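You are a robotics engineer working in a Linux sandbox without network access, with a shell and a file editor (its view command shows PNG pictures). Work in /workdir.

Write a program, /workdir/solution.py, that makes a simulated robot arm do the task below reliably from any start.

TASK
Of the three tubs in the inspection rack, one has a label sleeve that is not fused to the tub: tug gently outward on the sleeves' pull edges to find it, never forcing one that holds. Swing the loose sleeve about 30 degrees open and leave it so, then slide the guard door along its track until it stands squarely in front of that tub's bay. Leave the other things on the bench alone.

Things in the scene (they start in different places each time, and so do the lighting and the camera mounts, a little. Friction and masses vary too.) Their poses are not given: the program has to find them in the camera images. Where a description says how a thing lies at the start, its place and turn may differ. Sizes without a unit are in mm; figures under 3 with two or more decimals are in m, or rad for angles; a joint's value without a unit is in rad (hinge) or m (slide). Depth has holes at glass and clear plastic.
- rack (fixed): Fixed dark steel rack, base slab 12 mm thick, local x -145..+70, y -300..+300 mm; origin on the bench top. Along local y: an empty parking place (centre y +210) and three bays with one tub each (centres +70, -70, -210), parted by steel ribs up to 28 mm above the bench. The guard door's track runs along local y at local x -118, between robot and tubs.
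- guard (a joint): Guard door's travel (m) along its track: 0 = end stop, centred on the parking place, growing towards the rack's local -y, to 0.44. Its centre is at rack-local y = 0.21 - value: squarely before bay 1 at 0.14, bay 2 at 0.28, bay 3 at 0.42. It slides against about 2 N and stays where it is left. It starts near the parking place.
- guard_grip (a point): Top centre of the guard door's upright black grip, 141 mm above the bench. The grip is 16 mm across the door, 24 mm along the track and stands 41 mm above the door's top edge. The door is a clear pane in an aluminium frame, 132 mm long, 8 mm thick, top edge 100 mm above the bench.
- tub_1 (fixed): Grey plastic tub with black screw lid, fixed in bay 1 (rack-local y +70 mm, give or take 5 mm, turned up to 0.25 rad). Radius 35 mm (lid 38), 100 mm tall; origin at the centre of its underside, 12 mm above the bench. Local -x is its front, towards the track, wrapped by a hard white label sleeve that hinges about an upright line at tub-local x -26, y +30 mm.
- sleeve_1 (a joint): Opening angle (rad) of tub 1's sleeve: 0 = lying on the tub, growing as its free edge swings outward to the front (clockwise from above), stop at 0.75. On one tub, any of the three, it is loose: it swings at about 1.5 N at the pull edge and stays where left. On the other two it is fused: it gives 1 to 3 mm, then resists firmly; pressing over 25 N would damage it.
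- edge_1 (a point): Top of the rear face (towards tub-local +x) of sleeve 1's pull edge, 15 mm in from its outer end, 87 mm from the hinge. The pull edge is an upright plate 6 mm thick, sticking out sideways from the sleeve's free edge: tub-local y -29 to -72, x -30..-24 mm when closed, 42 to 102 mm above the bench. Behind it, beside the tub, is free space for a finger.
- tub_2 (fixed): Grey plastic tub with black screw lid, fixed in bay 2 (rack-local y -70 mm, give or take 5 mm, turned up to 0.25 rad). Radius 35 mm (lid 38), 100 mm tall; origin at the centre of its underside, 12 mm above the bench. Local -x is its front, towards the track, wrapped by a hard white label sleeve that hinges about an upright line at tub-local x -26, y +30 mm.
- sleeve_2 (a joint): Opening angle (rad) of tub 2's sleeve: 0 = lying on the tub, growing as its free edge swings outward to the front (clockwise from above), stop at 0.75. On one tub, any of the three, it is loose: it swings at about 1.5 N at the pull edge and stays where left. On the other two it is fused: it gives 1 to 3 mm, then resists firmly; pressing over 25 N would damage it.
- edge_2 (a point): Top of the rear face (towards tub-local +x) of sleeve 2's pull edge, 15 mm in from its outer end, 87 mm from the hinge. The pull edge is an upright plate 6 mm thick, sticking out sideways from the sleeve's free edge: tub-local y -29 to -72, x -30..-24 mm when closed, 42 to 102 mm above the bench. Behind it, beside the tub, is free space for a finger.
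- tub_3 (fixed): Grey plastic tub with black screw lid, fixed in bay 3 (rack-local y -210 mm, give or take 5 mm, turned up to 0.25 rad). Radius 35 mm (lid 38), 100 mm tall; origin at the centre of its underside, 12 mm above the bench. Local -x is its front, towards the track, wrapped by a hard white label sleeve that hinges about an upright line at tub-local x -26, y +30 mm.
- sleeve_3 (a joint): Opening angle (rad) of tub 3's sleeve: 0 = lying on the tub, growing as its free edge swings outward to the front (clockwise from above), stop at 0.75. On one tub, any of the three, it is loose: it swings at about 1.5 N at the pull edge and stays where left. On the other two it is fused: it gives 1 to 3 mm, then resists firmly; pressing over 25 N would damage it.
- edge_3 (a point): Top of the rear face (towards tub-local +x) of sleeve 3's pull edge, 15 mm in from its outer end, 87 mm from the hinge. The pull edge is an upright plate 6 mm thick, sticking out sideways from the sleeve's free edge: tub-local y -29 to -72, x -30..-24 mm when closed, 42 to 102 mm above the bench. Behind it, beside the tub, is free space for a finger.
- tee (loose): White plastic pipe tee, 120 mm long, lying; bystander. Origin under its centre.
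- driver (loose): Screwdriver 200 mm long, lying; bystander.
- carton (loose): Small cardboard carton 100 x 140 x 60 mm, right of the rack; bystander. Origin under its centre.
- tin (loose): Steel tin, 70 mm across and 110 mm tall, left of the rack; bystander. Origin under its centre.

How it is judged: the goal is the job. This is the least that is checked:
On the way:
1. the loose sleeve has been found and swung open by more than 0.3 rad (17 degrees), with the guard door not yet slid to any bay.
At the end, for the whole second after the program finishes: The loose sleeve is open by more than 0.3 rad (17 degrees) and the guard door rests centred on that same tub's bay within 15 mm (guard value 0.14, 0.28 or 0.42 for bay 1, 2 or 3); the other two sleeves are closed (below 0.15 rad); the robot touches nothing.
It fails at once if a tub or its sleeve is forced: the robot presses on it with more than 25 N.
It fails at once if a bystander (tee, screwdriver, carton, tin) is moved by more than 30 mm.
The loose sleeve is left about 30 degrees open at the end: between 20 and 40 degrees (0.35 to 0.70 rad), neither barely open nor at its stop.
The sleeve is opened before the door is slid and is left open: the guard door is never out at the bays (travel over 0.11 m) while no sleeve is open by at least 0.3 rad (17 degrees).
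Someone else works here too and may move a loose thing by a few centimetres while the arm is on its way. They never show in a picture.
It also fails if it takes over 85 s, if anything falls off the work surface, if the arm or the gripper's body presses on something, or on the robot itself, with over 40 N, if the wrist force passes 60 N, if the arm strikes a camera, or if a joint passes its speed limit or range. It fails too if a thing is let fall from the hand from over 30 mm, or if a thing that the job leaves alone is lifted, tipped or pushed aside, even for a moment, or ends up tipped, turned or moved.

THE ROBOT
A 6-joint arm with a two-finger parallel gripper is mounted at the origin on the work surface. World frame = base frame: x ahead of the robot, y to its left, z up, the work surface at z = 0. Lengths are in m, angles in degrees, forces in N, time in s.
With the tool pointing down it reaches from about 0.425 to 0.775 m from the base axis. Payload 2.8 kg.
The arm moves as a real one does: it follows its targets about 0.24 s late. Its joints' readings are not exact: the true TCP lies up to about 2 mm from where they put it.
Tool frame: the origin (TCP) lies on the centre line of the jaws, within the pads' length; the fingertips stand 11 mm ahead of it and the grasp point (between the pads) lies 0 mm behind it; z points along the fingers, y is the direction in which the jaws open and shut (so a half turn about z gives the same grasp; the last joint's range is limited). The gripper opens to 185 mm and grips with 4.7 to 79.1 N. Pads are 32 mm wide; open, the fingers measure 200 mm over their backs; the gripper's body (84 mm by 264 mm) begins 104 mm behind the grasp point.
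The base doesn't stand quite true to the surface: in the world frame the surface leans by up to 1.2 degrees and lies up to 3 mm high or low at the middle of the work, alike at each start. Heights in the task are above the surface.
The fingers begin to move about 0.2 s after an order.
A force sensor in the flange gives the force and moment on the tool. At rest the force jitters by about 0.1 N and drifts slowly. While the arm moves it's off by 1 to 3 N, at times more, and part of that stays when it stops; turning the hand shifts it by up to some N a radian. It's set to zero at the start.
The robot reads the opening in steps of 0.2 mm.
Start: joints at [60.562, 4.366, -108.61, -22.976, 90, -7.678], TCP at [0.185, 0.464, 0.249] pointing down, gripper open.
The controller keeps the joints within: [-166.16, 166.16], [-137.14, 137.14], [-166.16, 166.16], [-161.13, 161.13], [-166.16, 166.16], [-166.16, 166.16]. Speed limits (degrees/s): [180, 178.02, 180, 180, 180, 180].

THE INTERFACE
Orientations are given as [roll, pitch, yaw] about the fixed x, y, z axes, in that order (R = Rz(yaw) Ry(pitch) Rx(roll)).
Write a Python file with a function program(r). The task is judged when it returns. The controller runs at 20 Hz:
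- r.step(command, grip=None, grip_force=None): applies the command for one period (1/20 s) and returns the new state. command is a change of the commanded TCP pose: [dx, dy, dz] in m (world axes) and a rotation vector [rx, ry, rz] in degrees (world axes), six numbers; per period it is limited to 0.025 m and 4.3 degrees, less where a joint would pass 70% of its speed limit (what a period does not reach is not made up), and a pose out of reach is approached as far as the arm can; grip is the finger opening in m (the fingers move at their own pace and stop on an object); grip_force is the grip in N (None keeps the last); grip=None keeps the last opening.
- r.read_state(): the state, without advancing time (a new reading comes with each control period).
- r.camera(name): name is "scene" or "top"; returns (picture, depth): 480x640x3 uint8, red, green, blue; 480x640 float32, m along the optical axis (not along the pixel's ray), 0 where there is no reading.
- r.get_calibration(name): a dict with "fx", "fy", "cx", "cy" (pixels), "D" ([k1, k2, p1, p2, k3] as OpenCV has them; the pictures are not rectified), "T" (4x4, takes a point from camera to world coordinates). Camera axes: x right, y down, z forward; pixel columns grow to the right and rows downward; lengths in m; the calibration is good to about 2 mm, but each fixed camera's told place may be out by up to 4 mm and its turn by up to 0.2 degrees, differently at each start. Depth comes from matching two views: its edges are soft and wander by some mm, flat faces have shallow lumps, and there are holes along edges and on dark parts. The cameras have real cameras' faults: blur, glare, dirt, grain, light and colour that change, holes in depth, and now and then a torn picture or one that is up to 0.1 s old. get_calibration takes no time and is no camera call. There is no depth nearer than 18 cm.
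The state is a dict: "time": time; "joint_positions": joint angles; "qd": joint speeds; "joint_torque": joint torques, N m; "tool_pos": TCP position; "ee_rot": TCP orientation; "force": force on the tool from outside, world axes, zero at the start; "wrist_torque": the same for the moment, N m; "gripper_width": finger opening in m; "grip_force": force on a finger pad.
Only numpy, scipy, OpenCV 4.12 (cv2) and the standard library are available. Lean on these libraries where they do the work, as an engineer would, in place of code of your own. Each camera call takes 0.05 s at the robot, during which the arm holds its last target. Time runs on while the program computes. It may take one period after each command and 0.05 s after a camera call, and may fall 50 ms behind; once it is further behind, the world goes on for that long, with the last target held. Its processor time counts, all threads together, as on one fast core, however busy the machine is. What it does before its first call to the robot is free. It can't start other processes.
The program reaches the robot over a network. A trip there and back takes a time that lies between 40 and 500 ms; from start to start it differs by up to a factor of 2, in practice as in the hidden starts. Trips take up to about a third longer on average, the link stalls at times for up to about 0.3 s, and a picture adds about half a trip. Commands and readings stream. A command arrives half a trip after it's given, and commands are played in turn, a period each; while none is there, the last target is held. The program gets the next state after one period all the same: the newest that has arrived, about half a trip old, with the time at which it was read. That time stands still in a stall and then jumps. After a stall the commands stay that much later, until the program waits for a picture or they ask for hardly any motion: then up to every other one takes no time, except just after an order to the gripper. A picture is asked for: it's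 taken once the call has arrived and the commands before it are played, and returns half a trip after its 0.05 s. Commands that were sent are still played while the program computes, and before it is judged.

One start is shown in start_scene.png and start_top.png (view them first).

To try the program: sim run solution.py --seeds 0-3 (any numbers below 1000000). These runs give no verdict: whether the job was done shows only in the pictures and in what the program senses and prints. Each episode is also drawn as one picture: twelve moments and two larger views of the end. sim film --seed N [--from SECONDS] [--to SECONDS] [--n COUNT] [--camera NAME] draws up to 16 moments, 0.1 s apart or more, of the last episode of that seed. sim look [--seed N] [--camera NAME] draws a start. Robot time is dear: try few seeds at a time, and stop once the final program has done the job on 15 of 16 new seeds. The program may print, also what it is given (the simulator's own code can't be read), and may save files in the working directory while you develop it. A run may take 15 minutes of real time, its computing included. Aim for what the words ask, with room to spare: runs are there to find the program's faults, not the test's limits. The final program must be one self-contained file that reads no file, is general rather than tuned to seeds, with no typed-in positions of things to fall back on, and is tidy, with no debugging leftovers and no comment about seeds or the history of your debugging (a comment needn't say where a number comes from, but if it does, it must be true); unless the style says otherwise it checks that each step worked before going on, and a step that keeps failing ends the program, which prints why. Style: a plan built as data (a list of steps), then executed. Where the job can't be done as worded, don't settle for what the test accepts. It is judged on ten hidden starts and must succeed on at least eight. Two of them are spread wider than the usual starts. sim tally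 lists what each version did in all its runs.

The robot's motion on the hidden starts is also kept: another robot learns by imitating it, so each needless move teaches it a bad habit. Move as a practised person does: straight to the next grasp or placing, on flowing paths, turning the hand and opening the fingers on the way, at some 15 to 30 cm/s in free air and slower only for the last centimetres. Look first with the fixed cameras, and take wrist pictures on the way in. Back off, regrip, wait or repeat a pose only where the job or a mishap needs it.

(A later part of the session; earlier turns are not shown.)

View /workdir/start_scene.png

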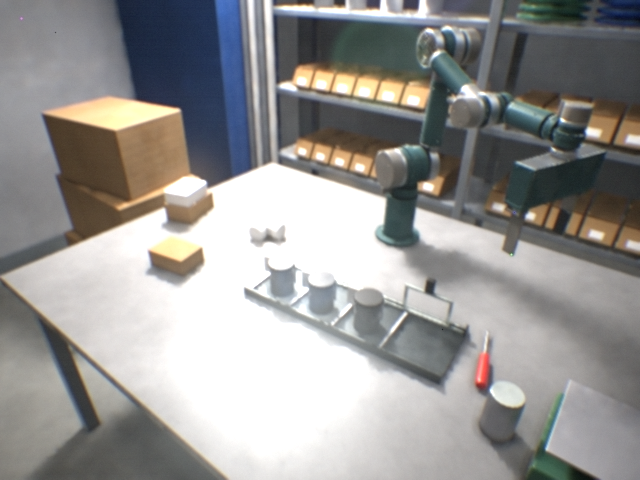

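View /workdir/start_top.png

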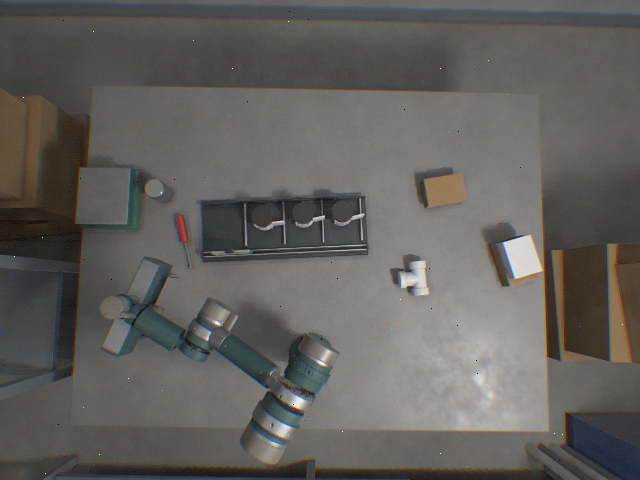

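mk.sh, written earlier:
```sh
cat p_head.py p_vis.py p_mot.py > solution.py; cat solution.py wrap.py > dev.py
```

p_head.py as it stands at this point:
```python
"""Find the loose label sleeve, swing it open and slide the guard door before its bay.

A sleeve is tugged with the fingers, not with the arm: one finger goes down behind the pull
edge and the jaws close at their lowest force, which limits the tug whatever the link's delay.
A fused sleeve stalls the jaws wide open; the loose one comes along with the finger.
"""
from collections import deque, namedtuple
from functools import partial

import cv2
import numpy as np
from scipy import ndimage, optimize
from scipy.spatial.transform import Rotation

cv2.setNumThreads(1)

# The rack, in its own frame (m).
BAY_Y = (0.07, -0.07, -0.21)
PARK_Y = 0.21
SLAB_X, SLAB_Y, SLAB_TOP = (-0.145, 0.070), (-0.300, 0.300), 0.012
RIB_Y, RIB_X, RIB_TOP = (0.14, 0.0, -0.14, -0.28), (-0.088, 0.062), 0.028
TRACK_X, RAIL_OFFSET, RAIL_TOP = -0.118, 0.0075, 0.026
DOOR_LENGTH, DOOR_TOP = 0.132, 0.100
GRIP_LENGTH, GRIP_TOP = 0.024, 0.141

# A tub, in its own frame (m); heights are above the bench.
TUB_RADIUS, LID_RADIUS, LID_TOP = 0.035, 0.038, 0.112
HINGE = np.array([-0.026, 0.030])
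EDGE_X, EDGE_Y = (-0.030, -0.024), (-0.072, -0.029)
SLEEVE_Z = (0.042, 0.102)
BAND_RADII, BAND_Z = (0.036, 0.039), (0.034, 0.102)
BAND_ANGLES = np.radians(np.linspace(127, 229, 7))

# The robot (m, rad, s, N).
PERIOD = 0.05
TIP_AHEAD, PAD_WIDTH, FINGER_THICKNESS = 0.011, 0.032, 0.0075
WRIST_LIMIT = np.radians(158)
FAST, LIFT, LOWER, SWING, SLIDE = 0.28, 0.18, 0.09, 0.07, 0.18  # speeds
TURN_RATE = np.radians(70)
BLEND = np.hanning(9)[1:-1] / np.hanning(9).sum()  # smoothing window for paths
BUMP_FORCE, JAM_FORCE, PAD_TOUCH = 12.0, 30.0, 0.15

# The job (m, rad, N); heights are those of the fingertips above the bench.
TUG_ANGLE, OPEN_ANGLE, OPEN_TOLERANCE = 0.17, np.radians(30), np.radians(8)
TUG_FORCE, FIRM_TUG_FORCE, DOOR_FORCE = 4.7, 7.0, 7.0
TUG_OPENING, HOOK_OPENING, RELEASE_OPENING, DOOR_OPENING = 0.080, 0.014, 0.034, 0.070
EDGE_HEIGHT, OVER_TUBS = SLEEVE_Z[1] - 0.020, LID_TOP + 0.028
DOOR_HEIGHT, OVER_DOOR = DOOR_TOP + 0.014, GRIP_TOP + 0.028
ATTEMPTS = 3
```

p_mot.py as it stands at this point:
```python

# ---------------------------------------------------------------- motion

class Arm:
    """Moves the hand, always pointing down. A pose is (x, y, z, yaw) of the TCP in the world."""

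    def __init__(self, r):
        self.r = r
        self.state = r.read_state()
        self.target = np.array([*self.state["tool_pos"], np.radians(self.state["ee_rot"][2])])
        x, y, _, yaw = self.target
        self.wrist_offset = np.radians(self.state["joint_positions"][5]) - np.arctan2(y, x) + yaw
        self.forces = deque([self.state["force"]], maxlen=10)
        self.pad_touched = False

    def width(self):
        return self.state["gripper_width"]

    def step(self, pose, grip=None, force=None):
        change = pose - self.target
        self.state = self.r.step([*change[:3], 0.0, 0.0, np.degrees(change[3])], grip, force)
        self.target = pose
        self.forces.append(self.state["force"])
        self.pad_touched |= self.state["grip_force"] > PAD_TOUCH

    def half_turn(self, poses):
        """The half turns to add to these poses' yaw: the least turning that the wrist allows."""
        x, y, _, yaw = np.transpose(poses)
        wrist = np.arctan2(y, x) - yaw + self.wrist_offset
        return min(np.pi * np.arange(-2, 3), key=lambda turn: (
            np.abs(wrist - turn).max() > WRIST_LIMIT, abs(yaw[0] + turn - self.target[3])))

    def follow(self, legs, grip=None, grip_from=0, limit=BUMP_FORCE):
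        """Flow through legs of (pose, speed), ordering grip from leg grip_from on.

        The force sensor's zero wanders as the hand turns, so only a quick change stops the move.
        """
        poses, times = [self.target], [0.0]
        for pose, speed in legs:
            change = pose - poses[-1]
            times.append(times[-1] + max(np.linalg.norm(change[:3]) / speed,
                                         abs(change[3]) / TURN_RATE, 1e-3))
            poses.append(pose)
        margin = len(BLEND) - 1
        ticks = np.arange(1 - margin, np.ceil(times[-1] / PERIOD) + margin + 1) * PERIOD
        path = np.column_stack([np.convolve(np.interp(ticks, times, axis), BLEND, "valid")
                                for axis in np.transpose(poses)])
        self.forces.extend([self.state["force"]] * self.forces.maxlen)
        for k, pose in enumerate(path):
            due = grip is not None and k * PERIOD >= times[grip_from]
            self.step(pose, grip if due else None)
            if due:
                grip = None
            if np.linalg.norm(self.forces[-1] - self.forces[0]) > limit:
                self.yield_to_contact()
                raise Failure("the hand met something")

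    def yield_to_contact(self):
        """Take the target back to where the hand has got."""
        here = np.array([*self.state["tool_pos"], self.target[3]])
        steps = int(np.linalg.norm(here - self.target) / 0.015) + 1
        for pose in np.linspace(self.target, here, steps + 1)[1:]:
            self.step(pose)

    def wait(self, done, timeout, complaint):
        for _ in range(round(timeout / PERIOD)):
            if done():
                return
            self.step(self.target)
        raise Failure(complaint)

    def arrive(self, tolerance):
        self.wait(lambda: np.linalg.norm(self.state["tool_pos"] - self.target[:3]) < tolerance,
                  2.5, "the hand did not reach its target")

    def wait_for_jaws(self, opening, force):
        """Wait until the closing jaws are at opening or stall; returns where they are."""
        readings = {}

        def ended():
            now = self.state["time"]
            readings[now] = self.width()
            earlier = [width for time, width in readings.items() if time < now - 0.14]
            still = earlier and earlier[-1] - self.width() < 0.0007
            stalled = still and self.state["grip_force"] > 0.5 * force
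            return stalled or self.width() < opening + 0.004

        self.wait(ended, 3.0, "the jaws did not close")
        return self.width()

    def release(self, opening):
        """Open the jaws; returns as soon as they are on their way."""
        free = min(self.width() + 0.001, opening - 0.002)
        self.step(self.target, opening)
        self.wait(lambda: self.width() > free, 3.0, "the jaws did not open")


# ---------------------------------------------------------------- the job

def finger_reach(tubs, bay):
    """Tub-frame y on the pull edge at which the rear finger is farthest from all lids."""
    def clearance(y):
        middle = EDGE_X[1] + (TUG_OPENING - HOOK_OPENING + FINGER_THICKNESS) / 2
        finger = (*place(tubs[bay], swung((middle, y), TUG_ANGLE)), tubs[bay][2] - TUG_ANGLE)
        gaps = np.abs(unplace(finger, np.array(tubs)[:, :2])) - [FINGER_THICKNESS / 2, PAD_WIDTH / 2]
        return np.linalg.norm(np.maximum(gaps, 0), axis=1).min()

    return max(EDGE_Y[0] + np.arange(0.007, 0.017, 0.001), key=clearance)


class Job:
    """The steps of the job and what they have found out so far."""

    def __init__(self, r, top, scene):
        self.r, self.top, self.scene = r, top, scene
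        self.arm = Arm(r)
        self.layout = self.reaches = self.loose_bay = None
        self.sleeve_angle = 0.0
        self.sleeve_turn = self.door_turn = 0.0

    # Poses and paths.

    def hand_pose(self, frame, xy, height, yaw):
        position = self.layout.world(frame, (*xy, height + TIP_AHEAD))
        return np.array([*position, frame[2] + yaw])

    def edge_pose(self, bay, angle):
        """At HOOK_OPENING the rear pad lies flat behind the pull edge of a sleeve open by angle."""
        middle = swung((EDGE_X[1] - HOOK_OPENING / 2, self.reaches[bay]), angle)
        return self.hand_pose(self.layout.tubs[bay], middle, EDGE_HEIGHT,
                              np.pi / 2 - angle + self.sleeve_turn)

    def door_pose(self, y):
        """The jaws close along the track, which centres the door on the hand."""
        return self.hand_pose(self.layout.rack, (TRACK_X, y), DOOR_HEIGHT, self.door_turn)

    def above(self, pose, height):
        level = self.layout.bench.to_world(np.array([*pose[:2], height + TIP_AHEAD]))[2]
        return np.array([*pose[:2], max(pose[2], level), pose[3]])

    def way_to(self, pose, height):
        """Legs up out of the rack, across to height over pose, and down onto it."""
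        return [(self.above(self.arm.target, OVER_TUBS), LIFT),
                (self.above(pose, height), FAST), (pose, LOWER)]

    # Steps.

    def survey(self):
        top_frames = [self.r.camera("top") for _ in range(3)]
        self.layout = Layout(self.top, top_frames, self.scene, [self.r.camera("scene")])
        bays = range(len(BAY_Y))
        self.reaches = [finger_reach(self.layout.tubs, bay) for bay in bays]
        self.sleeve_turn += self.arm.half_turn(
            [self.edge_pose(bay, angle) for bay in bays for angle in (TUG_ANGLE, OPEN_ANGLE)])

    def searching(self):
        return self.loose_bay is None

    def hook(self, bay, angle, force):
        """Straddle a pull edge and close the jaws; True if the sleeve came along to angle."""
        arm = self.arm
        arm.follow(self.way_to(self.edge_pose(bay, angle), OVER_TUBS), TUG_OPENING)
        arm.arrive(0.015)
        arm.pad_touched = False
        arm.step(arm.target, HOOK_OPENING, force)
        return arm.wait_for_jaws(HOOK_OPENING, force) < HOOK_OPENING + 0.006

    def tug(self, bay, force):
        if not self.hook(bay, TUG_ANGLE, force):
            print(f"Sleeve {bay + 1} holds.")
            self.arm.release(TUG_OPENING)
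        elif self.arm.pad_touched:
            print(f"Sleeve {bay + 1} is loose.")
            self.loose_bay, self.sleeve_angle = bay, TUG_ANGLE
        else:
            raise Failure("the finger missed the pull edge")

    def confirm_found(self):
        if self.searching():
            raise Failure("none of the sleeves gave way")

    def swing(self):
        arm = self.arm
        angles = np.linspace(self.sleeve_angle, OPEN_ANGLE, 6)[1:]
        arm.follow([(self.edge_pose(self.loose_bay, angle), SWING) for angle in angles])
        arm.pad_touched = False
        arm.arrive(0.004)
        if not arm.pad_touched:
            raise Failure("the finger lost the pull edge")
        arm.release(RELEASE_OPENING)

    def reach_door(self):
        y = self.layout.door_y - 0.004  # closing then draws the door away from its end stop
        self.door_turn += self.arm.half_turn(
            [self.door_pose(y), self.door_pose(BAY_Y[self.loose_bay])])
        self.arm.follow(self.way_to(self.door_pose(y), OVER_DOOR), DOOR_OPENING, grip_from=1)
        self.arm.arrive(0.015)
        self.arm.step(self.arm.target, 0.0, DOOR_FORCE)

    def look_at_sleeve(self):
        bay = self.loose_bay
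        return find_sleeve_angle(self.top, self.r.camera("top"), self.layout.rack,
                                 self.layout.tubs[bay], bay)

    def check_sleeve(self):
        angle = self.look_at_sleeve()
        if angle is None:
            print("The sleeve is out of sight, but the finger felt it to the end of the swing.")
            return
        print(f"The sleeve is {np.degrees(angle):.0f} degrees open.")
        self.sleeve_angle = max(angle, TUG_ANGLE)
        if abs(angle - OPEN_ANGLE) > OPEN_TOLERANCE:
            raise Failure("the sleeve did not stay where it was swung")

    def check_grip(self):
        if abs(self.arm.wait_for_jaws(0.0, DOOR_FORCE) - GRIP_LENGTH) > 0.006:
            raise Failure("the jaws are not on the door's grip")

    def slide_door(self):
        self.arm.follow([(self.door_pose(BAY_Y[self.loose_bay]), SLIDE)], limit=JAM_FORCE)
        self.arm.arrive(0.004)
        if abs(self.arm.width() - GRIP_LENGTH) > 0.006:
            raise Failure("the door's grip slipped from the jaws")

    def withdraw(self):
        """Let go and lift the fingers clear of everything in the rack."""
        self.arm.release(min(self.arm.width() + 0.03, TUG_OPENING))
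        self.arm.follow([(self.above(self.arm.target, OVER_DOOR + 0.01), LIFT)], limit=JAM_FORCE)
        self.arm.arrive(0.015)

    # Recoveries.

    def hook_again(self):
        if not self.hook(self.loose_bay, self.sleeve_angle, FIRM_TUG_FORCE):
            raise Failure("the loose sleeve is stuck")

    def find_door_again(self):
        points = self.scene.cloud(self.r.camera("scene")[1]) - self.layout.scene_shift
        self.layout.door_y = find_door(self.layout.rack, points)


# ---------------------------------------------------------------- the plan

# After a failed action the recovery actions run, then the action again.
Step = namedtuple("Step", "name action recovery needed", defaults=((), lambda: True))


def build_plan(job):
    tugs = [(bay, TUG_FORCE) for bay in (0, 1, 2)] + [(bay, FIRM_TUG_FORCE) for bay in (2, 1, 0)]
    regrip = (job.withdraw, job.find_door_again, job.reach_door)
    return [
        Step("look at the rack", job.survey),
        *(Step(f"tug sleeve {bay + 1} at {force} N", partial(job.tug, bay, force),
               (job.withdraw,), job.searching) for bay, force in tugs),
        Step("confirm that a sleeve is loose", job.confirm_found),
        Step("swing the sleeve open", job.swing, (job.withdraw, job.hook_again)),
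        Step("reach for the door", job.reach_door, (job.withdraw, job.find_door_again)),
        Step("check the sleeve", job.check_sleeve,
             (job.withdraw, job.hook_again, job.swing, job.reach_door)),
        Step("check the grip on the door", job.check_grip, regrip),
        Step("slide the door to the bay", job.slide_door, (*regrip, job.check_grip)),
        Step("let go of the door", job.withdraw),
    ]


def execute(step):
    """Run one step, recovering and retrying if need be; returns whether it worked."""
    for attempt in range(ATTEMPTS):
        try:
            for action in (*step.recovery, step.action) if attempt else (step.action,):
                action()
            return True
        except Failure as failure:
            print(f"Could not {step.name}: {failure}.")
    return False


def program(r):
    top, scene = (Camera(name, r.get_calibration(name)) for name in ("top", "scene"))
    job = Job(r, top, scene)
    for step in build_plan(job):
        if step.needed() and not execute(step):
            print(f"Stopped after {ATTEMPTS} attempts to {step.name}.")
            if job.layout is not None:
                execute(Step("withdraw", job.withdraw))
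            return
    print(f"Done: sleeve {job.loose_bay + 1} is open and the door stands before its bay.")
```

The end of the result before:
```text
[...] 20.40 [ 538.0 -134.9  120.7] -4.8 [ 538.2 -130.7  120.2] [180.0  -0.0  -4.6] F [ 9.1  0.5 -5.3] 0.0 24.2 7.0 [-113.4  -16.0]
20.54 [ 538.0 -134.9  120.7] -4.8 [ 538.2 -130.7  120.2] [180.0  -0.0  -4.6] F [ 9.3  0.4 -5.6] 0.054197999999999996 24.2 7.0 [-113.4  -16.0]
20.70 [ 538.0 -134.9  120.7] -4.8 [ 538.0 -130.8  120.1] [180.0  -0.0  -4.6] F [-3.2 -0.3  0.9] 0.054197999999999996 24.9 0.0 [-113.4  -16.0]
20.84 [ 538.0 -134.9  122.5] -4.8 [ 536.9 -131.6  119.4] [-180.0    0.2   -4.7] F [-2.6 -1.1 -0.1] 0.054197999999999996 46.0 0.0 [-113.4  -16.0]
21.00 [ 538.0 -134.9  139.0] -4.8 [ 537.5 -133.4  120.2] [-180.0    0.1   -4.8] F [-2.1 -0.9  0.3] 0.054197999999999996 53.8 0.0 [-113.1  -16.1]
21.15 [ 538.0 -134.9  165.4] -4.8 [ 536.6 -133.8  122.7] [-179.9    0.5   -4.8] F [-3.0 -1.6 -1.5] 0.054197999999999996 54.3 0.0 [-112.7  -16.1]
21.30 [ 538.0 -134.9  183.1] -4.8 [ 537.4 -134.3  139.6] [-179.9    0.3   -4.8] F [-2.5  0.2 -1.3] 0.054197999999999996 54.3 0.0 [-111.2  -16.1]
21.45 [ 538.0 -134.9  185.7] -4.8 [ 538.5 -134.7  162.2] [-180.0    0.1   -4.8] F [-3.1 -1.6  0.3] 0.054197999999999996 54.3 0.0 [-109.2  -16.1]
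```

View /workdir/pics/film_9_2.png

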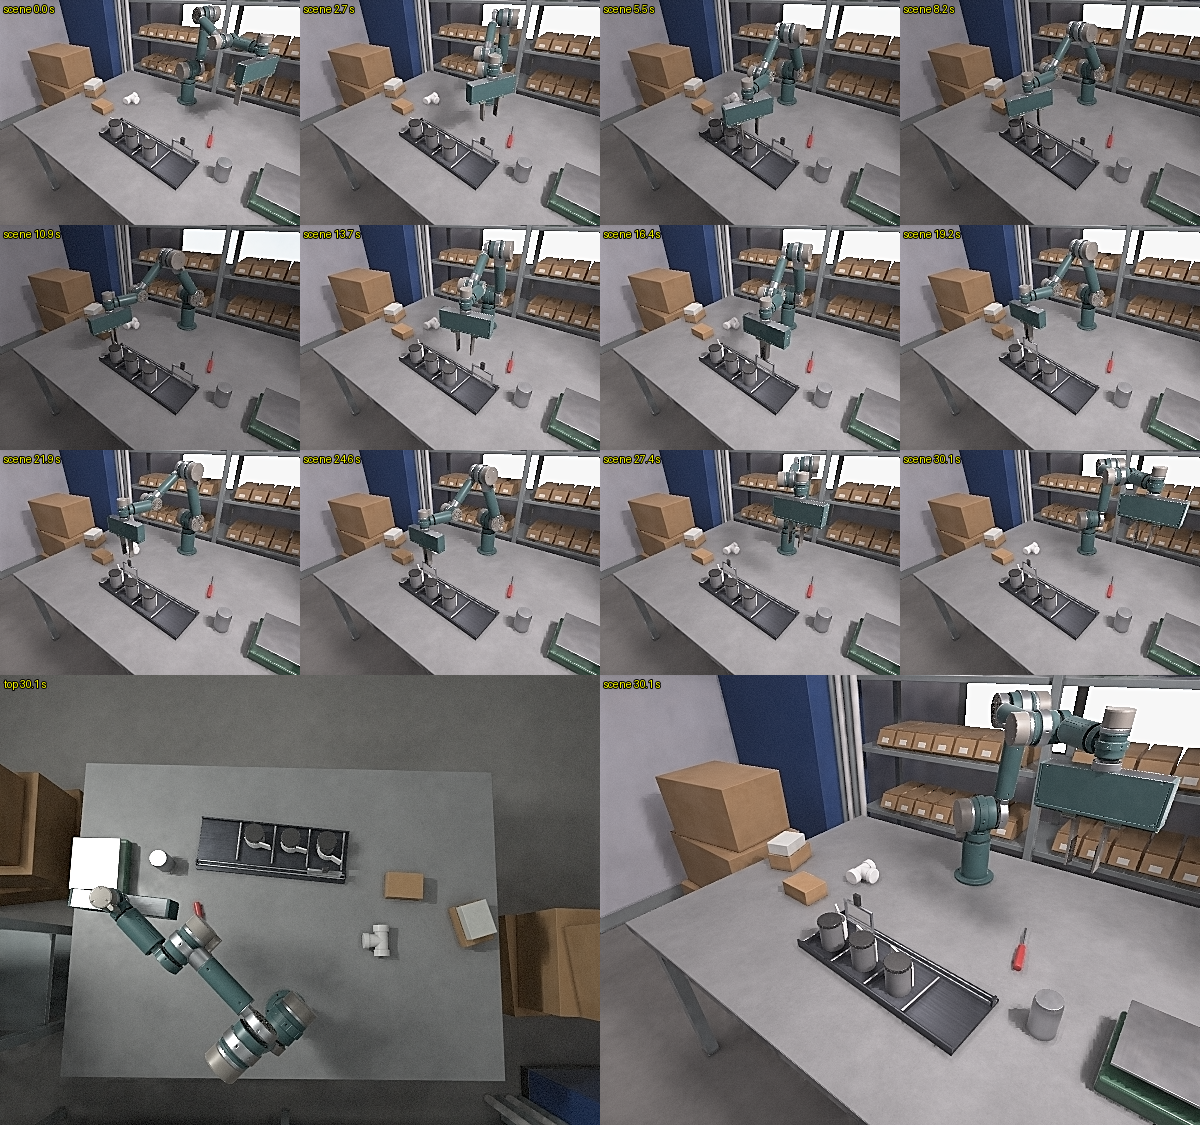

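```bash
cd /workdir; python3 - <<'E'
h=open('p_head.py').read()
h=h.replace('TUG_FORCE, FIRM_TUG_FORCE, DOOR_FORCE = 4.7, 7.0, 7.0','TUG_FORCE, DOOR_FORCE = 4.7, 5.5').replace('ATTEMPTS = 3\n','')
open('p_head.py','w').write(h)
s=open('p_mot.py').read()
def rep(a,b):
    global s
    assert a in s,a
    s=s.replace(a,b)
rep('''        self.forces = deque([self.state["force"]], maxlen=10)
        self.pad_touched = False
''','')
rep('''        self.forces.append(self.state["force"])
        self.pad_touched |= self.state["grip_force"] > PAD_TOUCH
''','''        self.pad_forces.append(self.state["grip_force"])
''')
rep('''arctan2(y, x) + yaw
''','''arctan2(y, x) + yaw
        self.pad_forces = deque(maxlen=10)
''')
rep('''        self.forces.extend([self.state["force"]] * self.forces.maxlen)
''','''        forces = deque([self.state["force"]], maxlen=10)
''')
rep('''            if np.linalg.norm(self.forces[-1] - self.forces[0]) > limit:''','''            forces.append(self.state["force"])
            if np.linalg.norm(forces[-1] - forces[0]) > limit:''')
rep('''        self.wait(lambda: np.linalg.norm(self.state["tool_pos"] - self.target[:3]) < tolerance,
                  2.5, "the hand did not reach its target")
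''','''        """Wait until the hand is within tolerance, or friction has stopped it a little short."""
        def there():
            gap = np.linalg.norm(self.state["tool_pos"] - self.target[:3])
            return gap < tolerance or (gap < 0.008 and np.abs(self.state["qd"]).max() < 1.0)

        self.wait(there, 2.5, "the hand did not reach its target")
''')
rep('''returns as soon as they are on their way."""''','''returns as soon as they have let go."""''')
rep('''        self.wait(lambda: self.width() > free, 3.0, "the jaws did not open")''','''        self.wait(lambda: self.width() > free and self.state["grip_force"] < PAD_TOUCH,
                  3.0, "the jaws did not open")''')
a=s.index('    def hook(self');b=s.index('    def confirm_found')
s=s[:a]+'''    def hook(self, bay, angle):
        """Straddle a pull edge and close the jaws; True if the sleeve came along to angle."""
        arm = self.arm
        arm.follow(self.way_to(self.edge_pose(bay, angle), OVER_TUBS), TUG_OPENING)
        arm.arrive(0.015)
        arm.step(arm.target, HOOK_OPENING, TUG_FORCE)
        return arm.wait_for_jaws(HOOK_OPENING, TUG_FORCE) < HOOK_OPENING + 0.006

    def tug(self, bay):
        if self.hook(bay, TUG_ANGLE):
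            print(f"Sleeve {bay + 1} is loose.")
            self.loose_bay, self.sleeve_angle = bay, TUG_ANGLE
        else:
            print(f"Sleeve {bay + 1} holds.")
            self.arm.release(TUG_OPENING)

'''+s[b:]
rep('''        arm.pad_touched = False
        arm.arrive(0.004)
        if not arm.pad_touched:''','''        arm.arrive(0.004)
        if max(arm.pad_forces) < PAD_TOUCH:''')
rep(''', FIRM_TUG_FORCE):''','):')
rep('''    def look_at_sleeve(self):
        bay = self.loose_bay
        return find_sleeve_angle(self.top, self.r.camera("top"), self.layout.rack,
                                 self.layout.tubs[bay], bay)

    def check_sleeve(self):
        angle = self.look_at_sleeve()
''','''    def check_sleeve(self):
        angle = find_sleeve_angle(self.top, self.r.camera("top"), self.layout.rack,
                                  self.layout.tubs[self.loose_bay], self.loose_bay)
''')
rep('"name action recovery needed", defaults=((), lambda: True))','"name action recovery needed attempts", defaults=((), lambda: True, 3))')
rep('''    tugs = [(bay, TUG_FORCE) for bay in (0, 1, 2)] + [(bay, FIRM_TUG_FORCE) for bay in (2, 1, 0)]
''','')
rep('''        *(Step(f"tug sleeve {bay + 1} at {force} N", partial(job.tug, bay, force),
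               (job.withdraw,), job.searching) for bay, force in tugs),
        Step("confirm that a sleeve is loose", job.confirm_found),''','''        *(Step(f"tug sleeve {bay + 1}", partial(job.tug, bay), (job.withdraw,), job.searching)
          for bay in range(len(BAY_Y))),
        Step("find a loose sleeve", job.confirm_found, attempts=1),''')
rep('range(ATTEMPTS)','range(step.attempts)')
rep('''f"Stopped after {ATTEMPTS} attempts to {step.name}."''','''f"Stopped: failed to {step.name}."''')
open('p_mot.py','w').write(s)
E
sh mk.sh; sim run dev.py --seeds 3-8 | grep -v drawn; python3 ev.py 6
```

View /workdir/o.png

```text
seed 3: ran (20.06 s, 0.2 s of it while the program computed)
  peaks (forces smoothed over 0.04 s; joint_speed as a share of its limit): {'wrist_N': 10.25, 'joint_speed': 0.5}
  printed:
    Sleeve 1 holds.
    Sleeve 2 is loose.
    The sleeve is 26 degrees open.
    Done: sleeve 2 is open and the door stands before its bay.
    end time 15.5333
    key 2395558
seed 4: ran (23.57 s, 0.23 s of it while the program computed)
  peaks (forces smoothed over 0.04 s; joint_speed as a share of its limit): {'wrist_N': 12.95, 'joint_speed': 0.37}
  printed:
    Sleeve 1 holds.
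    Sleeve 2 holds.
    Sleeve 3 is loose.
    The sleeve is 33 degrees open.
    Done: sleeve 3 is open and the door stands before its bay.
    end time 19.3083
    key 2172631
seed 5: ran (18.95 s, 0.31 s of it while the program computed)
  peaks (forces smoothed over 0.04 s; joint_speed as a share of its limit): {'wrist_N': 11.25, 'joint_speed': 0.44}
  printed:
    Sleeve 1 holds.
    Sleeve 2 is loose.
    The sleeve is 29 degrees open.
    Done: sleeve 2 is open and the door stands before its bay.
    end time 15.0583
    key 2254714
seed 6: ran (14.9 s, 0.28 s of it while the program computed)
  peaks (forces smoothed over 0.04 s; joint_speed as a share of its limit): {'wrist_N': 10.22, 'joint_speed': 0.53}
  printed:
    Sleeve 1 is loose.
    The sleeve is 31 degrees open.
    Done: sleeve 1 is open and the door stands before its bay.
    end time 11.0583
    key 2535274
seed 7: ran (24.22 s, 0.29 s of it while the program computed)
  peaks (forces smoothed over 0.04 s; joint_speed as a share of its limit): {'wrist_N': 11.37, 'joint_speed': 0.43}
  printed:
    Sleeve 1 holds.
    Sleeve 2 holds.
    Sleeve 3 is loose.
    The sleeve is 33 degrees open.
    Done: sleeve 3 is open and the door stands before its bay.
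    end time 19.85
    key 2138201
seed 8: ran (19.23 s, 0.28 s of it while the program computed)
  peaks (forces smoothed over 0.04 s; joint_speed as a share of its limit): {'wrist_N': 11.49, 'joint_speed': 0.45}
  printed:
    Sleeve 1 holds.
    Sleeve 2 is loose.
    The sleeve is 29 degrees open.
    Done: sleeve 2 is open and the door stands before its bay.
    end time 15.3083
    key 2475282
6 run
2535274 rack [0.49, -0.08] -11 shift [5.8 4.3] mm 0.12 | ang [30.4  0.   0. ] door err [ 6. -2.] | w14/F5 w24/F12 j3 -144 j6 81 r 0.38 0.5 T 11.1
2395558 rack [0.56, -0.11] 1 shift [1.3 4. ] mm 0.29 | ang [ 0.6 25.8  0. ] door err [-1. -2.] | w41/F13 w14/F4 w24/F11 j3 -135 j6 115 r 0.39 0.58 T 15.5
2254714 rack [0.58, 0.14] 10 shift [ 3.8 -0.9] mm 0.12 | ang [ 0.6 30.4  0. ] door err [2. 2.] | w38/F12 w14/F4 w24/F12 j3 -127 j6 89 r 0.47 0.55 T 15.1
2172631 rack [0.62, 0.07] -10 shift [4.5 1.2] mm 0.07 | ang [ 1.1  0.6 33.2] door err [ 5. -8.] | w46/F14 w48/F11 w14/F3 w24/F14 j3 -127 j6 93 r 0.47 0.62 T 19.3
Traceback (most recent call last):
  File "/workdir/ev.py", line 13, in <module>
    dy=[find_door(L.rack,c)-BAY_Y[b] for c in (top.cloud(dep),sc.cloud(d['end']['scene'][0][1])-L.scene_shift)]
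        ~~~~~~~~~^^^^^^^^^^
  File "<string>", line 322, in find_door
Failure: the guard door is not visible
```

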